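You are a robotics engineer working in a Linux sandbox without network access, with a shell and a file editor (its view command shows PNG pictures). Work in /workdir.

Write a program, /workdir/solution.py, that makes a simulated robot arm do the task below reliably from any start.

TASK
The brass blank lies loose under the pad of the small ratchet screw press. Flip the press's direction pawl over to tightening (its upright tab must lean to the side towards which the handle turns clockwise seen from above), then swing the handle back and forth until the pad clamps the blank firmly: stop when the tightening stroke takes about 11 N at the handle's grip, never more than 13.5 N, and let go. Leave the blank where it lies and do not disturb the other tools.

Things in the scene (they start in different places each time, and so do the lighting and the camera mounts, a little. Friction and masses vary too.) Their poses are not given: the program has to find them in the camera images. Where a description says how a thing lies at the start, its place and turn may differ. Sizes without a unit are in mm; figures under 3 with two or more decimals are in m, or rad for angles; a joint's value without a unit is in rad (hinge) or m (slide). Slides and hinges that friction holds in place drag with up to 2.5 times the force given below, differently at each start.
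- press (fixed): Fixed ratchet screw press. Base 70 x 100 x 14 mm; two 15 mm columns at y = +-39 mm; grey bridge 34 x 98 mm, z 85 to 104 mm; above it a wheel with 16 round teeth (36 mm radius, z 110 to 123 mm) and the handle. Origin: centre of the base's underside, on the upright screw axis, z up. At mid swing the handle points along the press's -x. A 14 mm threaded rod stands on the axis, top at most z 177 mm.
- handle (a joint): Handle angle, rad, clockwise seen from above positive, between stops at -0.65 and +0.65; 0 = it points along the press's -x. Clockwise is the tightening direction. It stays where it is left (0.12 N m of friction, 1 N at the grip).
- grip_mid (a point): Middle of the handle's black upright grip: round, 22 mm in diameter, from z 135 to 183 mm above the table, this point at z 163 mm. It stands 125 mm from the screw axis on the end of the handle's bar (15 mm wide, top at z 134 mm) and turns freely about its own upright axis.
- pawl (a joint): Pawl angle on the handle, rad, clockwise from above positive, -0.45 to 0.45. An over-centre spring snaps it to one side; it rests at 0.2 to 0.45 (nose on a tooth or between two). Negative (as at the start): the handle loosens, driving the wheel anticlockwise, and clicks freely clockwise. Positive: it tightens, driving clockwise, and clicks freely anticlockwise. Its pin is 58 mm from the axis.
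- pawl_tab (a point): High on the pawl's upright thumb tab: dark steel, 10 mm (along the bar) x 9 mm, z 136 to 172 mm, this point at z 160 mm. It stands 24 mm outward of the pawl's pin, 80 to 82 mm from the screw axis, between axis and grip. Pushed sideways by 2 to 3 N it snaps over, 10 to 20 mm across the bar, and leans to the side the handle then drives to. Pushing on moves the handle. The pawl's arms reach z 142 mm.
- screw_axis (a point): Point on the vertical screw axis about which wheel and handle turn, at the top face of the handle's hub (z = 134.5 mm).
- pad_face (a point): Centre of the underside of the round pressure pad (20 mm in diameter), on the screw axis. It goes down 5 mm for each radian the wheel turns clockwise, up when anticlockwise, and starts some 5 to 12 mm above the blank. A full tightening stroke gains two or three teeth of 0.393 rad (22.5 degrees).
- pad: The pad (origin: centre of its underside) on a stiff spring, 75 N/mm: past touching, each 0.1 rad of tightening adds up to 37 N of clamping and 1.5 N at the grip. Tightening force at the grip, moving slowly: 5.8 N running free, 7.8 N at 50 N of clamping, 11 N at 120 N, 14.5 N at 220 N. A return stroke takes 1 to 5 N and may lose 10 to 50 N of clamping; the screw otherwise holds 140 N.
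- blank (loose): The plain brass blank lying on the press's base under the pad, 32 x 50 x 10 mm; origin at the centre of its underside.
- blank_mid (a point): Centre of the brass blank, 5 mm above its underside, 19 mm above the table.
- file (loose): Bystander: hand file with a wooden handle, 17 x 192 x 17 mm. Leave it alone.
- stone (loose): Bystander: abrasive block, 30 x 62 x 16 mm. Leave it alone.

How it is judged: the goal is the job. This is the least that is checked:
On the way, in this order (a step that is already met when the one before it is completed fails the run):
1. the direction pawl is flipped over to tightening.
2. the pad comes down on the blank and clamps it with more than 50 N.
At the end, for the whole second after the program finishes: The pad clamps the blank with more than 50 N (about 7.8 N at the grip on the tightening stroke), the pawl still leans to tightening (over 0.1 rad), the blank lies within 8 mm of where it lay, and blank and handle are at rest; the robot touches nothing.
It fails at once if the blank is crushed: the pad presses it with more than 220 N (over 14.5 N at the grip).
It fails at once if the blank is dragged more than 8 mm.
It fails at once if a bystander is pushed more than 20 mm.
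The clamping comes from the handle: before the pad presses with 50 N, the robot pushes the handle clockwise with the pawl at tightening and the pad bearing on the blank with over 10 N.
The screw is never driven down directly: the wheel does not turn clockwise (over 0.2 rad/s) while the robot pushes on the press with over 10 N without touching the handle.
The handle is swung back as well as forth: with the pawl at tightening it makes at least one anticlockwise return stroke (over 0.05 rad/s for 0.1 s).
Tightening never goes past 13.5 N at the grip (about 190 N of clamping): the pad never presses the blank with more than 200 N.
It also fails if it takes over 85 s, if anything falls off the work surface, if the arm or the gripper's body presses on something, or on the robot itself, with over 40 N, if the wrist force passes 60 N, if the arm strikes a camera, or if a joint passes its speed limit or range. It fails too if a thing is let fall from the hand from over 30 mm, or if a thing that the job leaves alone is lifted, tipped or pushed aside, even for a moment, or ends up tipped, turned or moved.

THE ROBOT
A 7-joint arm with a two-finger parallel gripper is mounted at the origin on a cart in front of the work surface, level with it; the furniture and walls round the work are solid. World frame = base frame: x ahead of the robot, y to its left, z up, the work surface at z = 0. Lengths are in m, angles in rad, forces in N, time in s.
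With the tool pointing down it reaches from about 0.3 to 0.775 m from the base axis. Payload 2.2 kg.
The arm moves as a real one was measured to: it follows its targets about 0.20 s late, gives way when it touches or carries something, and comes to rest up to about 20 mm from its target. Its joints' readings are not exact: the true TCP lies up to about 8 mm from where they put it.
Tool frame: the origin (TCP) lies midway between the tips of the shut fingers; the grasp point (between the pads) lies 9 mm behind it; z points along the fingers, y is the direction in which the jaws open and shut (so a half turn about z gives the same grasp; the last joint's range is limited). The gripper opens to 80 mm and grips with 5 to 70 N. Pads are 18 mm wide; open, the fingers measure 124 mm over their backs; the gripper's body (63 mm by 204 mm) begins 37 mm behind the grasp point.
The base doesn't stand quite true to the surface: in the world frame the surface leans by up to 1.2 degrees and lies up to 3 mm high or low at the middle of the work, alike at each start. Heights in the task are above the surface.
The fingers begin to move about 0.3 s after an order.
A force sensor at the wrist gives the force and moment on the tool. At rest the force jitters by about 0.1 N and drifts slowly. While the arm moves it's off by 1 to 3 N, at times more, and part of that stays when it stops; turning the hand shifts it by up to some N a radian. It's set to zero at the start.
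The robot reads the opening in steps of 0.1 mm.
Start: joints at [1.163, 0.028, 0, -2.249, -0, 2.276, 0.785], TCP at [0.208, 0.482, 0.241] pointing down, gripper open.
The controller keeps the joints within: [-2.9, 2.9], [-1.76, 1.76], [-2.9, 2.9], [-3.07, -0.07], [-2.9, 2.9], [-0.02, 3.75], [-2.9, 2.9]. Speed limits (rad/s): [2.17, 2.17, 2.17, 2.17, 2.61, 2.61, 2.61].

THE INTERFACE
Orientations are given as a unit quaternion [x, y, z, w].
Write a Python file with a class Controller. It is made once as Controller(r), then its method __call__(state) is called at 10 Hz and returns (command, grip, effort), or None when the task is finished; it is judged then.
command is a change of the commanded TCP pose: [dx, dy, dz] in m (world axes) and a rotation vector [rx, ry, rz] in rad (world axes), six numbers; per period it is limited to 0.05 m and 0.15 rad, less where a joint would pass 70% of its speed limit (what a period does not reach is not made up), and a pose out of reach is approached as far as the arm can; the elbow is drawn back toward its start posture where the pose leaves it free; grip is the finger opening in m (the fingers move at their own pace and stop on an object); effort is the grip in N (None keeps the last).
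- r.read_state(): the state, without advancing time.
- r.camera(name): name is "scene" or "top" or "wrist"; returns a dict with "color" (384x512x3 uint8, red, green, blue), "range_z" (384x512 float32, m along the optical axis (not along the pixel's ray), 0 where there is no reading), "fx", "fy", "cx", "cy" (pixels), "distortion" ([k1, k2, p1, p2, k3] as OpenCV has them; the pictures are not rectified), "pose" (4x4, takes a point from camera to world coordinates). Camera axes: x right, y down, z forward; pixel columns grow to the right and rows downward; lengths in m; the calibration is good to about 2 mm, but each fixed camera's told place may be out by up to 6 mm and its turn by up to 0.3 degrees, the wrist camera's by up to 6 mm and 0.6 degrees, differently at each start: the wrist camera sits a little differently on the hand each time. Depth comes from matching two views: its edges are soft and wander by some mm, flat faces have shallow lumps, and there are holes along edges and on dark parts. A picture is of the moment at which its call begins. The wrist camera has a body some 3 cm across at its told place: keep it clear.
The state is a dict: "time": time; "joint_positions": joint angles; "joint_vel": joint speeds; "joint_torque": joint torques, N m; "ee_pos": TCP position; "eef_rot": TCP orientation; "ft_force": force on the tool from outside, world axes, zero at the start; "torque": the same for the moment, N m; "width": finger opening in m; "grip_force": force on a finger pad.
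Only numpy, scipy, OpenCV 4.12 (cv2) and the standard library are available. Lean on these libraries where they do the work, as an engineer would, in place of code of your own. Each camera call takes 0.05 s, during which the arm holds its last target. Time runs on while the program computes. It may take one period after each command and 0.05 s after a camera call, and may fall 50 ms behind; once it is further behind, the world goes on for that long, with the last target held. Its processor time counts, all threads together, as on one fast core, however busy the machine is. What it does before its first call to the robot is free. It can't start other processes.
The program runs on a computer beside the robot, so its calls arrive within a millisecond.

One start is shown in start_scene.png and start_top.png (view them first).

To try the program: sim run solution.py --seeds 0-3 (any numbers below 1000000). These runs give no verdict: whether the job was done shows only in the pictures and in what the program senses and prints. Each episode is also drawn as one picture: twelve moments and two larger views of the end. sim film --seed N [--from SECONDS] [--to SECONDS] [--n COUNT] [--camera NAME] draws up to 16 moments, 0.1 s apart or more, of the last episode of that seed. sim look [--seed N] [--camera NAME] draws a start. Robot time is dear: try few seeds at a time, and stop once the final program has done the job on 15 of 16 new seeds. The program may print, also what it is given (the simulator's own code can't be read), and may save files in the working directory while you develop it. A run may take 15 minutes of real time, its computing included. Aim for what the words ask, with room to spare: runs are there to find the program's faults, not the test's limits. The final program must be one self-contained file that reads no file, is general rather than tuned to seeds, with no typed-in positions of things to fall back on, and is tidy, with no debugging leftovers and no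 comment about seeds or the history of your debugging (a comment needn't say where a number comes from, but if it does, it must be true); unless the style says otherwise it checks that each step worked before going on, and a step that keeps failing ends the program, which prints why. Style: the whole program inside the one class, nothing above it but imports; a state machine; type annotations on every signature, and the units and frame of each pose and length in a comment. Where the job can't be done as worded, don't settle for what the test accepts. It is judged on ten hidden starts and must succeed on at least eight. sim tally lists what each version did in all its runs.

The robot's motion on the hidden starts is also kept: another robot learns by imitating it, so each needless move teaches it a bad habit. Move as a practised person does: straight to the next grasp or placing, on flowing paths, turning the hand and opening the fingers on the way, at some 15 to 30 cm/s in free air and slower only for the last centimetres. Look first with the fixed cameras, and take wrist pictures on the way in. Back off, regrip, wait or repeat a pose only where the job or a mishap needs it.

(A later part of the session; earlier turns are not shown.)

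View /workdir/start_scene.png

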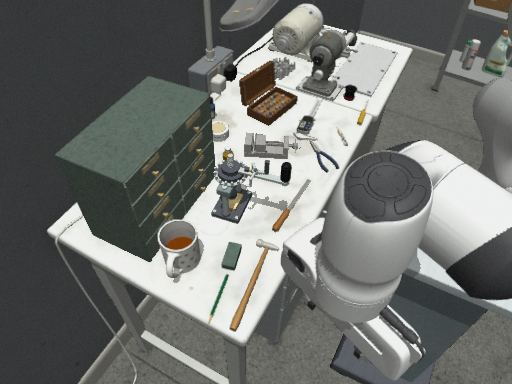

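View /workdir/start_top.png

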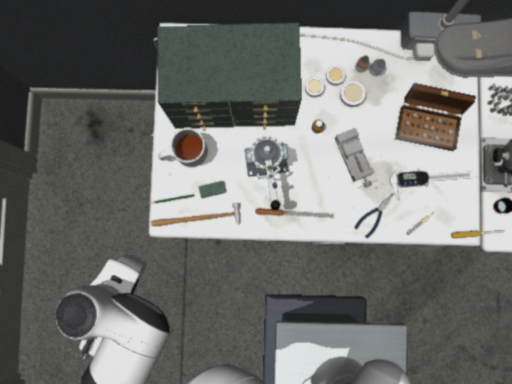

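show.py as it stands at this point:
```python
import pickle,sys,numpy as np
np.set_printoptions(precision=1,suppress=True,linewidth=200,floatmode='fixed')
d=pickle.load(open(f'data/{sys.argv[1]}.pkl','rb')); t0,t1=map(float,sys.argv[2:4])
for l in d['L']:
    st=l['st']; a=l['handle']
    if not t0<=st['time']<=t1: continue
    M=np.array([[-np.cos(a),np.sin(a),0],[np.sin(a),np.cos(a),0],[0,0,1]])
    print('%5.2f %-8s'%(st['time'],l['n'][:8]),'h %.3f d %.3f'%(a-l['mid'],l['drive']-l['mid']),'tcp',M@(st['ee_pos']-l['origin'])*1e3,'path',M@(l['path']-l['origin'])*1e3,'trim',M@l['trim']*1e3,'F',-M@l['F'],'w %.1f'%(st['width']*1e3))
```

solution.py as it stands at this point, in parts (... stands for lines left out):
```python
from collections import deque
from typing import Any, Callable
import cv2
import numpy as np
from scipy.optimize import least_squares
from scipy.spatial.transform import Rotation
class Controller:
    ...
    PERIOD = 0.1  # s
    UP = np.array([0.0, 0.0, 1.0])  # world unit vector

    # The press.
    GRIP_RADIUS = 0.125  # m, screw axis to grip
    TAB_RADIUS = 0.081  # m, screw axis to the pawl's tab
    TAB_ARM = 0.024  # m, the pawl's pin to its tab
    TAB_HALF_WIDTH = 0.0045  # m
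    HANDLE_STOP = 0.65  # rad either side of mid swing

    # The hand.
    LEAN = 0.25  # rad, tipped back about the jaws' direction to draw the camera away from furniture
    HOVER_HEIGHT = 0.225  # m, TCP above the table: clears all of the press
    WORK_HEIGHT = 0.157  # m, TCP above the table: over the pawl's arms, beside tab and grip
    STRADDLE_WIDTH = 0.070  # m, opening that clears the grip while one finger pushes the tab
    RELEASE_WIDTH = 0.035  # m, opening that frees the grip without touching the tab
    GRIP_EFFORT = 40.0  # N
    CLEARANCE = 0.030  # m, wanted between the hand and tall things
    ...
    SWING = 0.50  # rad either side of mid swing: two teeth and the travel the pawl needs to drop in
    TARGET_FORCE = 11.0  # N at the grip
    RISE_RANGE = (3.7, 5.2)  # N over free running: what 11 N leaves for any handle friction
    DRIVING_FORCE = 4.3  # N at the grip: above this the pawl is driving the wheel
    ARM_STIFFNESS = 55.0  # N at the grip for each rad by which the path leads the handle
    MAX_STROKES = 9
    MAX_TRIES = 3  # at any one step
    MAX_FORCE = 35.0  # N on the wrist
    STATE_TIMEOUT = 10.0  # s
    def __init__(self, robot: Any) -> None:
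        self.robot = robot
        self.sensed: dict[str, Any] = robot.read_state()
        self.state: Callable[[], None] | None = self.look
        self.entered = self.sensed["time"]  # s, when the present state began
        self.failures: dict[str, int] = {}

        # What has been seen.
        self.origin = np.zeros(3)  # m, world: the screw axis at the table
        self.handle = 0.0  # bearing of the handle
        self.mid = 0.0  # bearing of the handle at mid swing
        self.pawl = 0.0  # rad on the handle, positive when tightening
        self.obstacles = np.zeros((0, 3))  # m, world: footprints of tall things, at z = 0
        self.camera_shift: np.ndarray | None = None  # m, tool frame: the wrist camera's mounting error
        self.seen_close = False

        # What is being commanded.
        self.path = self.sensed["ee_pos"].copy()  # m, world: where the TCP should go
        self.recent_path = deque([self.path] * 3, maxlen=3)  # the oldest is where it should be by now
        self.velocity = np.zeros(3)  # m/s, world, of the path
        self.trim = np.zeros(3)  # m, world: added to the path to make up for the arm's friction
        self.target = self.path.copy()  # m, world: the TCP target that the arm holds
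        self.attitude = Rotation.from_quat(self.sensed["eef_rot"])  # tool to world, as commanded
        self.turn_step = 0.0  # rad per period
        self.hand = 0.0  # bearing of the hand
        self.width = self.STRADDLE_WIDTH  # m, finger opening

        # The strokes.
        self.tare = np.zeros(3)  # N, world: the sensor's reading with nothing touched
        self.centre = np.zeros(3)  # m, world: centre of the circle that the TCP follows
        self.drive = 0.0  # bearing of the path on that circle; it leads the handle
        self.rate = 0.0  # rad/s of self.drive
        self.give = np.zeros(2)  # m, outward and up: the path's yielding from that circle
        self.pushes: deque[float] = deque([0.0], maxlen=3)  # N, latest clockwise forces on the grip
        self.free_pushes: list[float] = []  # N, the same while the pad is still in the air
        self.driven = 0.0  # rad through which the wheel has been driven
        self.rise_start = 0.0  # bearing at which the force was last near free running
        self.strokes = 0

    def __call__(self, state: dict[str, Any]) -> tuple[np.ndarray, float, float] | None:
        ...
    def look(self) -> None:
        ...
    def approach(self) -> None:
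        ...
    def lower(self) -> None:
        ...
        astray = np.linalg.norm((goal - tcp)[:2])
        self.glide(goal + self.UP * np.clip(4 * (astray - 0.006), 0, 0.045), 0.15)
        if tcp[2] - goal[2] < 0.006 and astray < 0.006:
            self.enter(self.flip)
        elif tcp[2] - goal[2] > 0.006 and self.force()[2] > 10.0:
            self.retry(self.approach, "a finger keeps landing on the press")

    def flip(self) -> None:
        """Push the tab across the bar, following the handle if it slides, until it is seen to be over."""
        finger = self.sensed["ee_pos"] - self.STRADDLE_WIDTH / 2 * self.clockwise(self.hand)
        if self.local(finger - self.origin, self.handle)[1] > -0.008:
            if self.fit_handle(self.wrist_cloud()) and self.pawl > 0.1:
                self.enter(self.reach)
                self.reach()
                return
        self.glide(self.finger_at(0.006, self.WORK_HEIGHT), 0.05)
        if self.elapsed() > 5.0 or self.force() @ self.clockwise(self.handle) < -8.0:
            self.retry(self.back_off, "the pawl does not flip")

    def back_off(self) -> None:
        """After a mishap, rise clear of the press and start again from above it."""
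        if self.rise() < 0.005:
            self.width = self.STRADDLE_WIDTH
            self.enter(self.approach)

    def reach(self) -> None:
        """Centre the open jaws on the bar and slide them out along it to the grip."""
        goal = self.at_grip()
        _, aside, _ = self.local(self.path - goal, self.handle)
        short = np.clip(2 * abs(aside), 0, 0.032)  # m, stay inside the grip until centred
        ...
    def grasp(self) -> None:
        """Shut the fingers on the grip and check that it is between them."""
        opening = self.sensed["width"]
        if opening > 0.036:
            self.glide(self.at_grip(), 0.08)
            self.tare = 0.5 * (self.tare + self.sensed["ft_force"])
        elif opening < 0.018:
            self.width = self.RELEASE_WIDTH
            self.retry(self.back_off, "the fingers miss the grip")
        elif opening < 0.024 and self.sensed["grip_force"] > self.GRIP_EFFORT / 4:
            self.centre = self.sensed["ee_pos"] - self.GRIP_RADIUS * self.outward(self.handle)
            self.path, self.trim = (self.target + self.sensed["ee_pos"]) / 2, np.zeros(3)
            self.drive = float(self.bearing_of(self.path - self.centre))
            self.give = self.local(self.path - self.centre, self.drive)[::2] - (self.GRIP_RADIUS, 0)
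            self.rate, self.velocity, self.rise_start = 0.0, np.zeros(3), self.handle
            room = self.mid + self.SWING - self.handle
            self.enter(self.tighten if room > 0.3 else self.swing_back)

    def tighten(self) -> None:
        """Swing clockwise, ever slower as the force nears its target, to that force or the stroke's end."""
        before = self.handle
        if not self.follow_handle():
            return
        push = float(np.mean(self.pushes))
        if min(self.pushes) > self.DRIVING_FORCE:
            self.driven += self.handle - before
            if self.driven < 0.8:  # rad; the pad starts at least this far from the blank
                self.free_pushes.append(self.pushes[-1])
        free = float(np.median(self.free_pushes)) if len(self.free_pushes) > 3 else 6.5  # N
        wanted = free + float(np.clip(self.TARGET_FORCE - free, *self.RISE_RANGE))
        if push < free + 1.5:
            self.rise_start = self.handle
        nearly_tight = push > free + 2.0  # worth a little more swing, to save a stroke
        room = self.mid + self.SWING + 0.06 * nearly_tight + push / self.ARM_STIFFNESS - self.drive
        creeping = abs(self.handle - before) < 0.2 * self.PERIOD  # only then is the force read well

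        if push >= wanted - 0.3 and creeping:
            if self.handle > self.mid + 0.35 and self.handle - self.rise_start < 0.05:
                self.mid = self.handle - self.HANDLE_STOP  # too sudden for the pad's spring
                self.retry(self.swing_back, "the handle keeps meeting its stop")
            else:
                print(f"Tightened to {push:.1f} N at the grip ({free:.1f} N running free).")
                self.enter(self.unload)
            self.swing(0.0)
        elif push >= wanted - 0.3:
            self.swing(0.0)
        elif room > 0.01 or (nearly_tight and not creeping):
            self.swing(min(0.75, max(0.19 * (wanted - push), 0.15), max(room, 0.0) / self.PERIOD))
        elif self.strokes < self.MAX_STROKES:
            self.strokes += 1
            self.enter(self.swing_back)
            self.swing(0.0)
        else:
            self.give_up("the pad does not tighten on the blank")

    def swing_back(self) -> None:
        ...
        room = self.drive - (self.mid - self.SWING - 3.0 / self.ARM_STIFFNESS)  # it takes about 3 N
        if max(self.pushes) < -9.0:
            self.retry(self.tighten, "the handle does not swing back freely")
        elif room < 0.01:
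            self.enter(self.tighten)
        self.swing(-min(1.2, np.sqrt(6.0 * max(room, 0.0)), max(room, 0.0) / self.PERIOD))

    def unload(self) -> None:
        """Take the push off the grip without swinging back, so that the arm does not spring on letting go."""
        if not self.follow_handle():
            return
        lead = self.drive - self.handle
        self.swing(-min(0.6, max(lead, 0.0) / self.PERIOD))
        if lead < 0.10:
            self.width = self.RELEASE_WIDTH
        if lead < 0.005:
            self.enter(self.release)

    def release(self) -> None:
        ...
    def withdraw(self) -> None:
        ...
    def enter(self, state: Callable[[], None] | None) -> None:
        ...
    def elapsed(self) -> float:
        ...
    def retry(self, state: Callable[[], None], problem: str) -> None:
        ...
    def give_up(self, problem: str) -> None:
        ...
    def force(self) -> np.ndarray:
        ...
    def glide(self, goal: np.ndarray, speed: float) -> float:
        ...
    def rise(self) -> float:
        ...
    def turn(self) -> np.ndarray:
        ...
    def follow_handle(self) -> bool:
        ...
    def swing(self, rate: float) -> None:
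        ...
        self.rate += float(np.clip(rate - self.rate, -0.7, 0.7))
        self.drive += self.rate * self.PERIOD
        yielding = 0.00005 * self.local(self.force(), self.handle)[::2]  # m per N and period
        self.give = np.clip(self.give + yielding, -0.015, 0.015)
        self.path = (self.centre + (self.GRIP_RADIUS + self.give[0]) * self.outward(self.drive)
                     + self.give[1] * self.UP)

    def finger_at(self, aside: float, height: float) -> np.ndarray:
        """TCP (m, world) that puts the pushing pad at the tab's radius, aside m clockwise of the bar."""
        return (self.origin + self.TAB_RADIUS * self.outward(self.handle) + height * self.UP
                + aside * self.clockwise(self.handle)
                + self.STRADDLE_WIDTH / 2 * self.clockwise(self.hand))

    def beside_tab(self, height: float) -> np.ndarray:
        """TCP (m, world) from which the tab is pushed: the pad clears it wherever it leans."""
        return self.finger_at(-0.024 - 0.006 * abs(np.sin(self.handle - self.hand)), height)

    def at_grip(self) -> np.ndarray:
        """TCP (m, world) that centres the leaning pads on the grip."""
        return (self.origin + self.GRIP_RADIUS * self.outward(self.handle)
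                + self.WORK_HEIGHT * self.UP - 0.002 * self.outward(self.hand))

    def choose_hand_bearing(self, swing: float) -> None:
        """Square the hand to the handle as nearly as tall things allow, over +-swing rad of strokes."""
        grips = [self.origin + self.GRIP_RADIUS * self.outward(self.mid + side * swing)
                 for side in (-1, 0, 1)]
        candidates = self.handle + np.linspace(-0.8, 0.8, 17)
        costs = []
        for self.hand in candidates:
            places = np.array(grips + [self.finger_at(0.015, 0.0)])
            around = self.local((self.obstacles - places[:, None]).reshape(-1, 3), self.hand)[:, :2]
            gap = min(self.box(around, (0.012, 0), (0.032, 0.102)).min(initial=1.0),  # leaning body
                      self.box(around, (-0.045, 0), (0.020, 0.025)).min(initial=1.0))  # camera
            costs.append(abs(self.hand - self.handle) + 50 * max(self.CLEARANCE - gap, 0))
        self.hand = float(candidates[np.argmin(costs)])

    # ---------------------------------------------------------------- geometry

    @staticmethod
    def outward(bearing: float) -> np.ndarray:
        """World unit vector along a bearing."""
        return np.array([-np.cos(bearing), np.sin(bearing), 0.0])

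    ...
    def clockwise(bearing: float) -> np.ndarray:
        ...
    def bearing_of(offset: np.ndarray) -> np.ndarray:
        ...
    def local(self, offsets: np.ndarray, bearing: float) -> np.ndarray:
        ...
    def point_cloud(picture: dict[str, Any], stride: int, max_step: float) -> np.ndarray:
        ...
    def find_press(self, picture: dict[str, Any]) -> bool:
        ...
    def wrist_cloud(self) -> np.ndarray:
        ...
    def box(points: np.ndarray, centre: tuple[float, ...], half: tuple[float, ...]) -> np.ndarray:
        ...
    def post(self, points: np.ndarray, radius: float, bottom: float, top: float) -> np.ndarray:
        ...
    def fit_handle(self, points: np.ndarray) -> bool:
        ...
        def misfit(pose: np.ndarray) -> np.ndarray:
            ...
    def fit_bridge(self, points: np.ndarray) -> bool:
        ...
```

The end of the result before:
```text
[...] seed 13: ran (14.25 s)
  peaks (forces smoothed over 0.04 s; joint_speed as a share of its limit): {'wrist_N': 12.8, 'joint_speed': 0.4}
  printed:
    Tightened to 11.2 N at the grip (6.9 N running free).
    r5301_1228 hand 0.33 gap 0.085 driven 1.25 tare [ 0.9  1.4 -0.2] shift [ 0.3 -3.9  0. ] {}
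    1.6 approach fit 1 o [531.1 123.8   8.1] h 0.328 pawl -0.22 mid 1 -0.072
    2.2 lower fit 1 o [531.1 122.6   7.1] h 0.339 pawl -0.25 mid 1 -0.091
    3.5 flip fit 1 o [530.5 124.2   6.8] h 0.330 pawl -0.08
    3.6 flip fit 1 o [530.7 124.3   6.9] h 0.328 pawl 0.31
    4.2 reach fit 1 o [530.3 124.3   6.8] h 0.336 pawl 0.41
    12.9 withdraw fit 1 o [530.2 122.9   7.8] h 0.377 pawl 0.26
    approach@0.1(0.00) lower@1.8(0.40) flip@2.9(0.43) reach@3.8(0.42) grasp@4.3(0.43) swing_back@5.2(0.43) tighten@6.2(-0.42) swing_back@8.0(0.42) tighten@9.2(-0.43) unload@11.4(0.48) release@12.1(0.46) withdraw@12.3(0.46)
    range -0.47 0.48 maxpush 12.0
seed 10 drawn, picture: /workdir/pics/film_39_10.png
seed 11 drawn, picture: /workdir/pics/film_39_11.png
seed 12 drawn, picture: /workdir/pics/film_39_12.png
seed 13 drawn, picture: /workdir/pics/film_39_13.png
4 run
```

```bash
cd /workdir; python3 show.py r5609_1231 12.2 15.3; echo; python3 show.py r5165_1161 2.7 5.2; python3 show.py r5165_1161 10.8 12.5; echo;  python3 show.py r5295_1180 2.8 4.2; python3 show.py r5295_1180 10.9 12.3
```

View /workdir/pics/film_39_12.png

```text
12.20 swing_ba h -0.373 d -0.555 tcp [124.6  -1.7 156.7] path [123.0 -24.8 160.8] trim [0.0 0.0 0.0] F [-0.0  1.5 -1.3] w 21.4
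12.30 tighten  h -0.470 d -0.485 tcp [125.1  -1.9 156.6] path [125.3  -3.7 160.8] trim [0.0 0.0 0.0] F [-1.1  0.6  0.4] w 21.4
12.40 tighten  h -0.518 d -0.410 tcp [125.3  -2.0 156.6] path [124.6  11.7 160.7] trim [0.0 0.0 0.0] F [0.5 0.5 0.8] w 21.4
12.50 tighten  h -0.517 d -0.335 tcp [125.2  -2.0 156.6] path [123.3  21.1 160.7] trim [0.0 0.0 0.0] F [-0.5  2.2 -0.4] w 21.4
12.60 tighten  h -0.487 d -0.260 tcp [125.0  -2.0 156.6] path [122.2  26.8 160.8] trim [0.0 0.0 0.0] F [-2.0  1.8 -1.5] w 21.4
12.70 tighten  h -0.429 d -0.185 tcp [124.9  -1.9 156.6] path [121.5  29.1 160.9] trim [0.0 0.0 0.0] F [-0.2  2.8 -0.9] w 21.2
12.80 tighten  h -0.357 d -0.110 tcp [124.9  -1.7 156.9] path [120.8  29.4 160.5] trim [0.0 0.0 0.0] F [10.3  1.3  8.1] w 21.2
12.90 tighten  h -0.289 d -0.035 tcp [124.6  -1.5 156.9] path [120.2  30.4 160.3] trim [0.0 0.0 0.0] F [6.7 6.7 3.3] w 21.2
13.00 tighten  h -0.256 d 0.040 tcp [124.4  -1.4 157.0] path [118.5  35.4 160.1] trim [0.0 0.0 0.0] F [4.9 6.4 3.2] w 21.2
13.10 tighten  h -0.219 d 0.115 tcp [124.2  -1.4 157.0] path [116.8  40.1 160.0] trim [0.0 0.0 0.0] F [2.2 6.7 1.9] w 21.2
13.20 tighten  h -0.164 d 0.190 tcp [124.0  -1.2 157.1] path [115.8  42.6 160.0] trim [0.0 0.0 0.0] F [1.1 6.4 1.3] w 21.2
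13.30 tighten  h -0.096 d 0.265 tcp [123.8  -1.0 157.2] path [115.3  43.6 159.9] trim [0.0 0.0 0.0] F [2.7 6.9 1.3] w 21.2
13.40 tighten  h -0.023 d 0.340 tcp [123.5  -0.8 157.3] path [115.1  44.0 159.8] trim [0.0 0.0 0.0] F [1.2 6.0 1.4] w 21.2
13.50 tighten  h 0.050 d 0.415 tcp [123.2  -0.6 157.3] path [114.9  44.4 159.8] trim [0.0 0.0 0.0] F [1.4 5.7 0.3] w 21.2
13.60 tighten  h 0.122 d 0.490 tcp [123.0  -0.4 157.4] path [114.6  44.9 159.8] trim [0.0 0.0 0.0] F [1.4 7.4 0.3] w 21.4
13.70 tighten  h 0.188 d 0.565 tcp [122.8  -0.2 157.5] path [114.3  46.1 159.8] trim [0.0 0.0 0.0] F [-0.6  6.8  0.3] w 21.4
13.80 tighten  h 0.249 d 0.627 tcp [122.6  -0.1 157.6] path [114.3  46.4 159.8] trim [0.0 0.0 0.0] F [-0.9  9.1 -0.1] w 21.4
13.90 tighten  h 0.309 d 0.649 tcp [122.3   0.1 157.7] path [116.0  42.1 159.8] trim [0.0 0.0 0.0] F [-1.9  8.7 -0.9] w 21.4
14.00 tighten  h 0.368 d 0.686 tcp [122.2   0.3 157.8] path [117.1  39.8 159.9] trim [0.0 0.0 0.0] F [-3.1  9.4 -1.3] w 21.4
14.10 tighten  h 0.417 d 0.714 tcp [122.1   0.4 157.8] path [118.0  37.4 160.0] trim [0.0 0.0 0.0] F [-1.8 10.4 -2.2] w 21.4
14.20 tighten  h 0.453 d 0.729 tcp [122.0   0.5 157.9] path [118.8  35.0 160.1] trim [0.0 0.0 0.0] F [-2.1 11.4 -2.6] w 21.4
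14.30 tighten  h 0.481 d 0.729 tcp [122.0   0.6 157.9] path [119.9  31.7 160.3] trim [0.0 0.0 0.0] F [-2.8 11.1 -3.2] w 21.4
14.40 tighten  h 0.503 d 0.729 tcp [121.9   0.6 157.9] path [120.7  29.1 160.4] trim [0.0 0.0 0.0] F [-2.4 12.2 -2.8] w 21.4
14.50 tighten  h 0.517 d 0.729 tcp [121.9   0.7 157.9] path [121.2  27.4 160.6] trim [0.0 0.0 0.0] F [-1.2 12.4 -2.9] w 21.4
14.60 unload   h 0.523 d 0.669 tcp [121.9   0.7 157.9] path [122.7  19.2 160.7] trim [0.0 0.0 0.0] F [-1.0 12.3 -2.8] w 21.4
14.70 unload   h 0.523 d 0.609 tcp [121.9   0.7 157.9] path [123.7  11.6 160.9] trim [0.0 0.0 0.0] F [-1.5 12.2 -2.7] w 21.4
14.80 unload   h 0.523 d 0.549 tcp [121.8   0.7 157.9] path [124.2   4.1 161.0] trim [0.0 0.0 0.0] F [-1.8 11.1 -3.1] w 21.4
14.90 unload   h 0.521 d 0.521 tcp [121.8   0.7 157.8] path [124.3   0.7 161.3] trim [0.0 0.0 0.0] F [-1.6  8.7 -4.6] w 21.4
15.00 unload   h 0.510 d 0.510 tcp [121.8   0.7 157.8] path [124.3   0.7 161.3] trim [0.0 0.0 0.0] F [-0.8  5.4 -1.8] w 21.4
15.10 unload   h 0.502 d 0.502 tcp [121.9   0.6 157.8] path [124.3   0.6 161.4] trim [0.0 0.0 0.0] F [ 0.2  2.7 -1.4] w 21.4
15.20 unload   h 0.499 d 0.499 tcp [121.8   0.6 157.5] path [124.3   0.6 161.4] trim [0.0 0.0 0.0] F [ 0.2 -0.4  0.3] w 27.6
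15.30 release  h 0.499 d 0.499 tcp [122.3   1.4 157.7] path [124.3   0.6 170.4] trim [ 0.5 -0.2  0.9] F [-0.1 -0.3  0.5] w 33.9

 2.75 lower    h 0.320 d -0.665 tcp [ 88.8   9.0 167.4] path [ 87.9   9.1 157.2] trim [-3.0  9.6  1.2] F [-0.4 -0.3  0.9] w 70.0
 2.85 lower    h 0.320 d -0.665 tcp [ 88.2   9.4 160.9] path [ 87.9   9.1 157.1] trim [-3.1  9.5  0.8] F [-1.1 -1.3  0.9] w 70.0
 2.95 flip     h 0.320 d -0.665 tcp [ 87.8  10.0 157.8] path [ 87.9  14.1 157.0] trim [-3.0  9.3  0.7] F [-0.6 -0.9  1.1] w 70.0
 3.05 flip     h 0.320 d -0.665 tcp [ 87.6  10.6 157.0] path [ 87.9  19.1 157.0] trim [-2.9  8.9  0.8] F [-0.2 -0.8  0.6] w 70.0
 3.15 flip     h 0.320 d -0.665 tcp [ 87.6  12.3 157.6] path [ 87.9  24.1 157.0] trim [-2.9  8.1  0.6] F [-0.5  0.0  0.2] w 70.0
 3.25 flip     h 0.320 d -0.665 tcp [ 87.6  15.8 158.7] path [ 87.9  29.1 157.0] trim [-2.8  7.7  0.2] F [-0.2 -0.6  0.3] w 70.0
 3.35 flip     h 0.320 d -0.665 tcp [ 87.7  20.1 159.3] path [ 87.9  34.1 157.0] trim [-2.7  7.4 -0.3] F [-0.4 -0.8 -0.2] w 70.0
 3.45 flip     h 0.320 d -0.665 tcp [ 87.6  24.2 159.0] path [ 87.9  38.4 157.0] trim [-2.6  7.4 -0.8] F [-0.3  1.8 -1.0] w 70.0
 3.55 flip     h 0.359 d -0.665 tcp [ 88.0  24.3 158.5] path [ 89.2  38.6 157.2] trim [-2.2  7.9 -1.0] F [-1.5  1.5 -0.4] w 70.0
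 3.70 flip     h 0.439 d -0.665 tcp [ 89.7  23.3 157.4] path [ 92.0  36.4 157.1] trim [-1.2  8.2 -0.9] F [ 0.5  0.2 -1.1] w 70.0
 3.85 flip     h 0.507 d -0.665 tcp [ 92.0  22.4 156.5] path [ 94.3  35.1 157.0] trim [-0.2  8.2 -0.6] F [-0.7  0.8  0.3] w 70.0
 4.00 flip     h 0.567 d -0.665 tcp [ 93.9  21.2 156.1] path [ 96.2  33.9 157.0] trim [ 0.7  7.6 -0.3] F [-0.6  0.5 -1.2] w 70.0
 4.15 flip     h 0.634 d -0.665 tcp [ 95.7  20.1 156.2] path [ 98.2  32.7 157.0] trim [ 1.7  6.9 -0.1] F [-0.0  1.4  0.4] w 70.0
 4.30 flip     h 0.647 d -0.665 tcp [ 96.7  23.2 156.4] path [ 98.6  34.8 157.1] trim [2.2 6.4 0.1] F [-0.8 -0.0  0.2] w 70.0
 4.45 flip     h 0.645 d -0.665 tcp [ 97.7  27.5 156.1] path [ 97.1  29.4 156.8] trim [2.4 6.1 0.4] F [ 0.4  2.8 -1.0] w 70.1
 4.60 reach    h 0.645 d -0.665 tcp [ 96.8  28.1 155.2] path [ 94.1  15.2 156.9] trim [2.9 6.9 0.9] F [ 0.4  4.1 -0.7] w 70.1
 4.70 reach    h 0.645 d -0.665 tcp [ 96.5  28.1 155.0] path [ 94.7   5.2 157.0] trim [3.4 8.3 1.4] F [-0.1  2.9 -0.2] w 70.1
 4.80 reach    h 0.645 d -0.665 tcp [ 96.4  27.3 154.2] path [103.0   0.0 157.0] trim [3.6 8.9 2.0] F [-1.0 -0.6  0.5] w 70.0
 4.90 reach    h 0.648 d -0.665 tcp [ 96.9  24.0 152.7] path [115.0   0.6 157.1] trim [2.8 7.3 3.1] F [-0.8 -0.6  0.5] w 70.0
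 5.05 grasp    h 0.648 d -0.665 tcp [102.2  17.1 151.8] path [120.8   0.9 157.0] trim [1.9 5.8 4.3] F [-0.4 -0.2  0.0] w 70.0
 5.15 grasp    h 0.648 d -0.665 tcp [108.7  14.4 152.9] path [122.5   1.0 157.0] trim [1.0 4.3 5.4] F [-0.5  0.0  0.0] w 70.0
10.85 tighten  h -0.236 d 0.115 tcp [123.4  -3.0 155.6] path [115.2  40.1 158.6] trim [0.0 0.0 0.0] F [-1.4  7.7 -0.6] w 21.1
10.95 tighten  h -0.183 d 0.186 tcp [123.2  -2.9 155.7] path [114.4  42.3 158.6] trim [0.0 0.0 0.0] F [-2.4  6.0 -0.5] w 21.1
11.05 tighten  h -0.117 d 0.261 tcp [123.0  -2.7 155.8] path [113.8  43.6 158.6] trim [0.0 0.0 0.0] F [-0.7  6.4  0.4] w 21.1
11.15 tighten  h -0.043 d 0.336 tcp [122.7  -2.5 155.9] path [113.6  44.0 158.5] trim [0.0 0.0 0.0] F [-1.7  6.5  1.5] w 21.1
11.25 tighten  h 0.033 d 0.411 tcp [122.5  -2.3 156.0] path [113.6  44.1 158.5] trim [0.0 0.0 0.0] F [-2.8  6.5  0.1] w 21.1
11.35 tighten  h 0.109 d 0.486 tcp [122.2  -2.0 156.1] path [113.7  44.2 158.5] trim [0.0 0.0 0.0] F [-3.4  6.1  0.7] w 21.1
11.45 tighten  h 0.185 d 0.561 tcp [122.0  -1.8 156.1] path [113.7  44.5 158.5] trim [0.0 0.0 0.0] F [-2.7  7.7 -0.9] w 21.1
11.55 tighten  h 0.255 d 0.629 tcp [121.8  -1.5 156.2] path [113.8  44.6 158.6] trim [0.0 0.0 0.0] F [-2.8  8.5 -2.0] w 21.1
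11.65 tighten  h 0.320 d 0.676 tcp [121.6  -1.3 156.3] path [114.7  42.7 158.7] trim [0.0 0.0 0.0] F [-2.3  9.4 -2.5] w 21.1
11.75 tighten  h 0.382 d 0.704 tcp [121.5  -1.0 156.4] path [116.2  39.0 158.8] trim [0.0 0.0 0.0] F [-3.9 10.7 -2.4] w 21.1
11.85 tighten  h 0.438 d 0.719 tcp [121.4  -0.8 156.4] path [117.8  34.3 158.9] trim [0.0 0.0 0.0] F [-2.0 11.0 -1.9] w 21.1
11.95 tighten  h 0.482 d 0.719 tcp [121.3  -0.7 156.5] path [119.2  29.1 159.1] trim [0.0 0.0 0.0] F [-1.6 11.1 -3.0] w 21.1
12.05 tighten  h 0.510 d 0.719 tcp [121.3  -0.6 156.5] path [120.0  25.7 159.2] trim [0.0 0.0 0.0] F [-0.4 11.6 -3.1] w 21.1
12.15 tighten  h 0.524 d 0.719 tcp [121.3  -0.5 156.5] path [120.4  24.0 159.4] trim [0.0 0.0 0.0] F [-0.2 11.7 -3.9] w 21.1
12.25 unload   h 0.528 d 0.659 tcp [121.2  -0.5 156.5] path [121.7  16.1 159.6] trim [0.0 0.0 0.0] F [-0.0 12.4 -3.2] w 21.1
12.35 unload   h 0.528 d 0.599 tcp [121.3  -0.5 156.5] path [122.5   8.5 159.7] trim [0.0 0.0 0.0] F [-0.1 11.7 -2.8] w 21.1
12.45 unload   h 0.528 d 0.539 tcp [121.3  -0.5 156.5] path [122.7   1.0 159.9] trim [0.0 0.0 0.0] F [ 0.9 10.7 -2.6] w 21.1

 2.85 lower    h 0.120 d -0.220 tcp [ 84.5   9.4 167.1] path [ 81.2  11.0 157.2] trim [-8.2  4.3 -0.3] F [-1.0 -0.2 -0.5] w 70.0
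 2.95 lower    h 0.120 d -0.220 tcp [ 83.2   9.3 160.6] path [ 81.2  11.0 157.1] trim [-8.7  4.7 -0.6] F [-1.2 -0.2 -0.3] w 70.0
 3.05 flip     h 0.120 d -0.220 tcp [ 81.8   9.7 157.1] path [ 81.2  16.0 157.1] trim [-8.9  5.0 -0.4] F [-1.2 -0.7  0.1] w 70.0
 3.15 flip     h 0.120 d -0.220 tcp [ 80.6  10.6 155.9] path [ 81.2  21.0 157.0] trim [-8.7  5.1 -0.1] F [-1.6 -0.6  0.2] w 70.0
 3.25 flip     h 0.120 d -0.220 tcp [ 79.7  12.8 156.2] path [ 81.2  26.0 157.0] trim [-8.3  4.7  0.1] F [-1.0  0.2  0.6] w 70.0
 3.35 flip     h 0.120 d -0.220 tcp [ 79.4  17.1 157.2] path [ 81.2  31.0 157.0] trim [-7.9  4.4  0.1] F [-1.8 -0.3  0.2] w 70.0
 3.45 flip     h 0.120 d -0.220 tcp [ 79.6  22.3 157.8] path [ 81.2  36.0 157.0] trim [-7.5  4.1 -0.1] F [-0.5 -0.7 -0.8] w 70.0
 3.55 flip     h 0.120 d -0.220 tcp [ 80.0  27.0 157.8] path [ 81.2  39.5 157.0] trim [-7.2  3.8 -0.3] F [-2.3  1.6 -1.6] w 70.0
 3.65 flip     h 0.112 d -0.220 tcp [ 79.7  29.8 157.9] path [ 80.8  40.3 157.2] trim [-6.9  3.9 -0.3] F [-1.9 -0.3 -0.5] w 70.0
 3.80 flip     h 0.109 d -0.220 tcp [ 79.7  36.3 157.6] path [ 82.9  33.0 156.9] trim [-6.7  3.5 -0.3] F [-1.3 -0.8  1.1] w 70.0
 3.95 reach    h 0.109 d -0.220 tcp [ 79.5  39.1 156.7] path [ 86.5  18.4 156.9] trim [-6.5  3.4 -0.1] F [-1.7 -0.3 -0.4] w 70.0
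 4.05 reach    h 0.109 d -0.220 tcp [ 79.3  38.5 156.1] path [ 89.4   6.4 157.0] trim [-6.1  3.9  0.2] F [-1.7 -1.2 -0.3] w 70.0
 4.15 reach    h 0.109 d -0.220 tcp [ 78.9  34.6 154.5] path [ 99.3   0.2 157.0] trim [-5.1  3.5  0.8] F [-2.0 -0.4  0.6] w 70.0
10.90 tighten  h -0.362 d -0.110 tcp [124.4  -1.5 158.4] path [120.8  29.9 161.7] trim [0.0 0.0 0.0] F [6.4 0.3 7.1] w 21.2
11.00 tighten  h -0.296 d -0.035 tcp [124.2  -1.4 158.5] path [120.2  31.0 161.5] trim [0.0 0.0 0.0] F [4.9 6.5 2.7] w 21.2
11.10 tighten  h -0.261 d 0.040 tcp [124.1  -1.4 158.5] path [118.6  35.8 161.4] trim [0.0 0.0 0.0] F [3.3 6.5 3.2] w 21.2
11.20 tighten  h -0.223 d 0.115 tcp [124.0  -1.3 158.5] path [117.0  40.2 161.3] trim [0.0 0.0 0.0] F [2.1 7.4 1.8] w 21.2
11.30 tighten  h -0.177 d 0.187 tcp [123.9  -1.3 158.6] path [115.7  43.3 161.2] trim [0.0 0.0 0.0] F [2.3 7.7 1.7] w 21.2
11.40 tighten  h -0.125 d 0.242 tcp [123.8  -1.2 158.7] path [115.5  43.6 161.1] trim [0.0 0.0 0.0] F [0.2 9.2 1.6] w 21.2
11.50 tighten  h -0.069 d 0.286 tcp [123.6  -1.2 158.7] path [115.9  42.4 161.1] trim [0.0 0.0 0.0] F [-0.5  9.0  0.2] w 21.2
11.60 tighten  h -0.015 d 0.316 tcp [123.5  -1.1 158.8] path [117.0  39.6 161.1] trim [0.0 0.0 0.0] F [-1.1 10.0 -0.3] w 21.2
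11.70 tighten  h 0.030 d 0.339 tcp [123.4  -1.0 158.8] path [117.8  37.1 161.2] trim [0.0 0.0 0.0] F [-0.7 10.3 -1.0] w 21.2
11.80 tighten  h 0.065 d 0.354 tcp [123.4  -1.0 158.8] path [118.6  34.7 161.3] trim [0.0 0.0 0.0] F [-1.4 11.2 -2.9] w 21.2
11.90 tighten  h 0.090 d 0.354 tcp [123.3  -0.9 158.9] path [119.5  31.8 161.5] trim [0.0 0.0 0.0] F [-2.6 11.6 -3.2] w 21.2
12.00 tighten  h 0.107 d 0.354 tcp [123.3  -0.9 158.9] path [120.2  29.8 161.7] trim [0.0 0.0 0.0] F [-2.4 11.4 -3.7] w 21.2
12.10 unload   h 0.117 d 0.294 tcp [123.3  -0.9 158.9] path [122.2  21.2 161.8] trim [0.0 0.0 0.0] F [-2.7 11.7 -3.5] w 21.2
12.20 unload   h 0.121 d 0.234 tcp [123.3  -0.9 158.9] path [123.4  13.3 162.0] trim [0.0 0.0 0.0] F [-1.7 11.9 -3.3] w 21.2
12.30 unload   h 0.121 d 0.174 tcp [123.3  -0.9 158.9] path [124.1   5.8 162.2] trim [0.0 0.0 0.0] F [-2.4 11.2 -3.0] w 21.2
```

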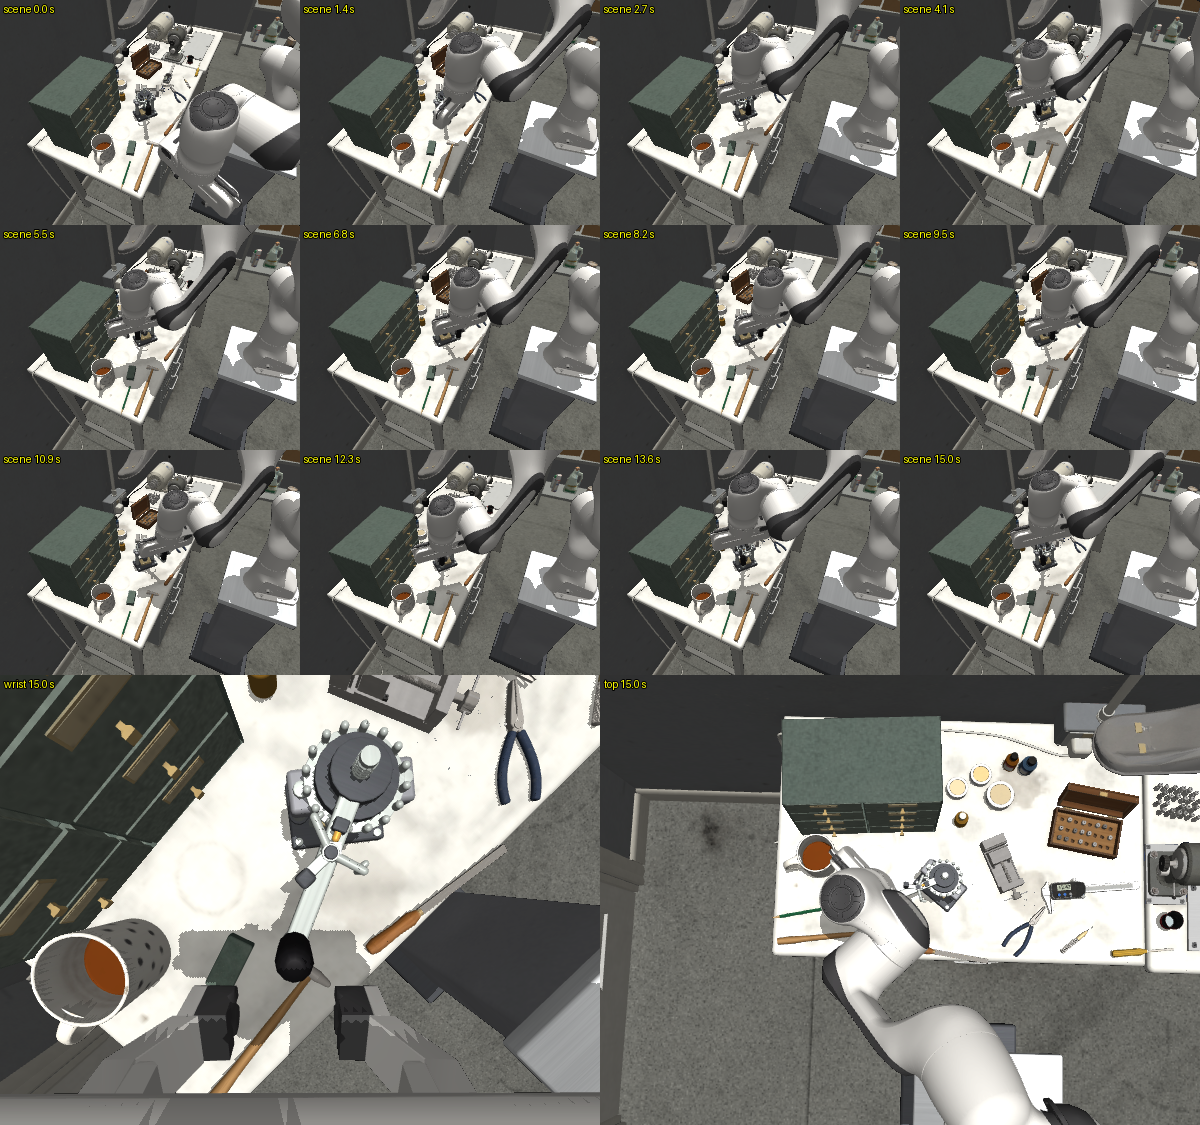

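```bash
cd /workdir; python3 - <<'E'
s=open('solution.py').read()
def rep(a,b):
    global s
    assert s.count(a)==1,a
    s=s.replace(a,b)
a=s.index("    def flip("); b=s.index("    def back_off")
s=s[:a]+'''    def flip(self) -> None:
        """Push the tab across the bar, following the handle if it slides, until it is seen to be over."""
        before = self.handle
        finger = self.sensed["ee_pos"] - self.STRADDLE_WIDTH / 2 * self.clockwise(self.hand)
        if self.local(finger - self.origin, self.handle)[1] > -0.008:
            if self.fit_handle(self.wrist_cloud()) and self.pawl > 0.1:
                self.enter(self.reach)
                self.reach()
                return
        if self.handle - before > 0.03 and self.choose_hand_bearing(self.SWING) < 0.003:
            self.give_up("the handle has slid too near the furniture for the hand to follow")
            return
        # A brisk push that drags outward turns the pawl more, and the handle less, than a square one.
        self.glide(self.finger_at(0.006, 0.006, self.WORK_HEIGHT), 0.10)
        if self.elapsed() > 6.0 or self.force() @ self.clockwise(self.handle) < -8.0:
            self.retry(self.back_off, "the pawl does not flip")

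'''+s[b:]
a=s.index("    def finger_at("); b=s.index("    def at_grip")
s=s[:a]+'''    def finger_at(self, out: float, aside: float, height: float) -> np.ndarray:
        """TCP (m, world) with the pushing pad out m beyond the tab and aside m clockwise of the bar."""
        return (self.origin + (self.TAB_RADIUS + out) * self.outward(self.handle) + height * self.UP
                + aside * self.clockwise(self.handle)
                + self.STRADDLE_WIDTH / 2 * self.clockwise(self.hand))

    def beside_tab(self, height: float) -> np.ndarray:
        """TCP (m, world) from which the tab is pushed: the pad clears it wherever it leans."""
        return self.finger_at(-0.005, -0.024 - 0.006 * abs(np.sin(self.handle - self.hand)), height)

'''+s[b:]
a=s.index("    def choose_hand_bearing("); b=s.index("    # ---------------------------------------------------------------- geometry")
s=s[:a]+'''    def choose_hand_bearing(self, swing: float) -> float:
        """Square the hand to the handle as nearly as tall things allow; return the gap (m) to them.

        The gap is the least while pushing the tab and while swinging swing rad either side of mid.
        """
        grips = [self.origin + self.GRIP_RADIUS * self.outward(self.mid + side * swing)
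                 for side in (-1, 0, 1)]
        pad = (self.origin + self.TAB_RADIUS * self.outward(self.handle)
               + 0.012 * self.clockwise(self.handle))
        turns = np.linspace(-0.8, 0.8, 17)  # rad off square
        gaps = np.zeros_like(turns)
        for i, bearing in enumerate(self.handle + turns):
            tcps = np.array(grips + [pad + self.STRADDLE_WIDTH / 2 * self.clockwise(bearing)])
            around = self.local((self.obstacles - tcps[:, None]).reshape(-1, 3), bearing)[:, :2]
            gaps[i] = min(self.box(around, (0.012, 0), (0.032, 0.102)).min(initial=1.0),  # leaning body
                          self.box(around, (-0.045, 0), (0.020, 0.025)).min(initial=1.0))  # camera
        best = np.argmin(np.abs(turns) + 50 * np.maximum(self.CLEARANCE - gaps, 0))
        self.hand = float(self.handle + turns[best])
        return float(gaps[best])

'''+s[b:]
a=s.index("        nearly_tight = push"); b=s.index("    def unload")
s=s[:a]+'''        # The arm trails its path, so the handle runs on a little once the path stops.
        run_on = self.drive - self.handle - push / self.ARM_STIFFNESS  # rad
        settled = push + self.PRESS_STIFFNESS * run_on / (1 + self.PRESS_STIFFNESS / self.ARM_STIFFNESS)
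        creeping = abs(self.handle - before) < 0.2 * self.PERIOD  # only then is the force read well
        nearly_tight = push > free + 2.0  # worth a little more swing, to save a stroke
        room = self.mid + self.SWING + 0.06 * nearly_tight - self.handle - run_on  # rad

        rate = 0.0
        if push >= wanted - 0.3 and creeping:
            if self.handle > self.mid + 0.35 and self.handle - self.rise_start < 0.05:
                self.mid = self.handle - self.HANDLE_STOP  # too sudden for the pad's spring
                self.back_to = self.mid - self.SWING
                self.retry(self.swing_back, "the handle keeps meeting its stop")
            else:
                print(f"Tightened to {push:.1f} N at the grip ({free:.1f} N running free).")
                self.enter(self.unload)
        elif room > 0.01 or (nearly_tight and not creeping):
            rate = float(np.clip(0.55 * (wanted - settled), 0.12 * creeping, 0.75))
        elif self.strokes < self.MAX_STROKES:
            self.strokes += 1
            self.back_to = self.mid - self.SWING + self.TOOTH * nearly_tight  # one tooth will finish it
            self.enter(self.swing_back)
        else:
            self.give_up("the pad does not tighten on the blank")
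        self.swing(min(rate, max(room, 0.0) / self.PERIOD))

    def swing_back(self) -> None:
        """Swing anticlockwise, the pawl clicking over the teeth."""
        if not self.follow_handle():
            return
        room = max(self.drive - self.back_to + 3.0 / self.ARM_STIFFNESS, 0.0)  # rad; it takes some 3 N
        if max(self.pushes) < -9.0:
            self.retry(self.tighten, "the handle does not swing back freely")
        elif room < 0.01:
            self.enter(self.tighten)
        self.swing(-min(1.2, np.sqrt(6.0 * room), room / self.PERIOD))

'''+s[b:]
rep("    HANDLE_STOP = 0.65  # rad either side of mid swing\n","    HANDLE_STOP = 0.65  # rad either side of mid swing\n    TOOTH = 0.393  # rad\n    PRESS_STIFFNESS = 15.0  # N at the grip for each rad of tightening once the pad touches\n")
rep("        self.strokes = 0\n","        self.back_to = 0.0  # bearing at which the return stroke is to end\n        self.strokes = 0\n")
rep("            room = self.mid + self.SWING - self.handle\n","            self.back_to = self.mid - self.SWING\n            room = self.mid + self.SWING - self.handle\n")
open('solution.py','w').write(s)
E
cat solution.py devtail.py > dev.py; sim run dev.py --seeds 12,17,14,15
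```

```text
seed 12: ran (13.8 s)
  peaks (forces smoothed over 0.04 s; joint_speed as a share of its limit): {'wrist_N': 12.12, 'joint_speed': 0.39}
  printed:
    Tightened to 11.2 N at the grip (6.2 N running free).
    r5168_1160 hand 0.80 gap 0.039 driven 1.29 tare [ 0.1  1.2 -0.4] shift [-2.5 -1.   0. ] {}
    1.9 approach fit 1 o [515.8 115.3   8.7] h 0.997 pawl -0.34 mid 1 0.677
    2.3 lower fit 1 o [516.3 114.8   8.3] h 0.986 pawl -0.31 mid 1 0.676
    3.5 flip fit 1 o [515.6 115.3   7.6] h 1.002 pawl 0.17
    4.0 reach fit 1 o [515.8 115.4   7.7] h 1.029 pawl 0.31
    12.4 withdraw fit 1 o [516.9 116.1   8.3] h 1.134 pawl 0.30
    approach@0.1(0.00) lower@2.0(0.32) flip@3.0(0.31) reach@3.6(0.33) grasp@4.2(0.35) swing_back@5.0(0.35) tighten@6.0(-0.46) swing_back@7.8(0.42) tighten@8.9(-0.45) unload@11.1(0.49) release@11.8(0.46) withdraw@11.8(0.46)
    range -0.51 0.49 maxpush 11.7
seed 17: ran (15.15 s)
  peaks (forces smoothed over 0.04 s; joint_speed as a share of its limit): {'wrist_N': 11.33, 'joint_speed': 0.36}
  printed:
    Tightened to 11.1 N at the grip (7.1 N running free).
    r5312_2261 hand -0.66 gap 0.080 driven 1.31 tare [ 0.4 -0.2  0.2] shift [-3.5 -0.1  0. ] {}
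    1.6 approach fit 1 o [531.7 227.7   9.4] h -0.655 pawl -0.39 mid 1 -0.215
    2.1 lower fit 1 o [532.7 225.6   8.3] h -0.649 pawl -0.40 mid 1 -0.219
    3.5 flip fit 1 o [531.4 227.6   8.4] h -0.662 pawl -0.07
    3.6 flip fit 1 o [531.5 228.1   8.6] h -0.659 pawl 0.21
    4.2 reach fit 1 o [531.8 227.3   8.2] h -0.652 pawl 0.15
    13.8 withdraw fit 1 o [531.2 226.1   8.8] h -0.234 pawl 0.44
    approach@0.1(0.00) lower@1.7(-0.44) flip@3.0(-0.43) reach@3.8(-0.44) grasp@4.3(-0.43) tighten@5.2(-0.43) swing_back@6.8(0.44) tighten@8.0(-0.44) swing_back@9.7(0.41) tighten@10.9(-0.45) unload@12.4(0.02) release@13.1(-0.00) withdraw@13.2(-0.00)
    range -0.48 0.49 maxpush 11.6
seed 14: ran (17.35 s)
  peaks (forces smoothed over 0.04 s; joint_speed as a share of its limit): {'wrist_N': 11.52, 'joint_speed': 0.4}
  printed:
    Tightened to 10.7 N at the grip (6.7 N running free).
    r5487_2298 hand -0.34 gap 0.074 driven 1.42 tare [-0.4  0.4  0.1] shift [ 2.4 -2.7  0. ] {}
    1.6 approach fit 1 o [548.6 231.9   7.4] h -0.338 pawl -0.30 mid 1 -0.378
    2.1 lower fit 1 o [548.5 230.9   6.7] h -0.339 pawl -0.32 mid 1 -0.389
    3.4 flip fit 1 o [547.9 231.9   6.5] h -0.324 pawl -0.04
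    3.5 flip fit 1 o [547.9 232.2   6.7] h -0.324 pawl 0.24
    4.0 reach fit 1 o [547.9 231.6   6.6] h -0.307 pawl 0.20
    16.0 withdraw fit 1 o [548.7 229.8   7. ] h -0.336 pawl 0.24
    approach@0.1(0.00) lower@1.7(0.04) flip@2.9(0.05) reach@3.6(0.07) grasp@4.2(0.08) tighten@5.1(0.08) swing_back@6.1(0.47) tighten@7.3(-0.43) swing_back@9.0(0.43) tighten@10.2(-0.43) swing_back@11.9(0.42) tighten@13.1(-0.44) unload@14.6(0.05) release@15.3(0.03) withdraw@15.4(0.03)
    range -0.48 0.49 maxpush 11.6
seed 15: ran (16.57 s, 0.07 s of it while the program computed)
  peaks (forces smoothed over 0.04 s; joint_speed as a share of its limit): {'wrist_N': 12.72, 'joint_speed': 0.39}
  printed:
    Tightened to 11.4 N at the grip (6.2 N running free).
    r5586_2108 hand 0.30 gap 0.024 driven 1.65 tare [ 0.2 -1.5  0.5] shift [-1.5  3.9  0. ] {}
    1.5 approach fit 1 o [556.9 212.    8.4] h 0.999 pawl -0.42 mid 1 0.549
    2.1 lower fit 1 o [558.4 210.3   8.7] h 0.985 pawl -0.32 mid 1 0.545
    3.3 flip fit 1 o [558.8 210.2   8.3] h 0.990 pawl 0.25
    3.8 reach fit 1 o [558.6 209.8   8.2] h 1.058 pawl 0.32
    15.2 withdraw fit 1 o [558.6 210.8   8.5] h 1.023 pawl 0.38
    approach@0.2(0.00) lower@1.7(0.45) flip@2.8(0.44) reach@3.5(0.44) grasp@3.9(0.51) swing_back@4.8(0.51) tighten@5.9(-0.42) swing_back@7.6(0.41) tighten@8.8(-0.42) swing_back@10.5(0.41) tighten@11.7(-0.42) unload@13.8(0.49) release@14.5(0.47) withdraw@14.6(0.47)
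    range -0.50 0.51 maxpush 12.2
seed 12 drawn, picture: /workdir/pics/film_43_12.png
seed 14 drawn, picture: /workdir/pics/film_43_14.png
seed 15 drawn, picture: /workdir/pics/film_43_15.png
seed 17 drawn, picture: /workdir/pics/film_43_17.png
4 run
```

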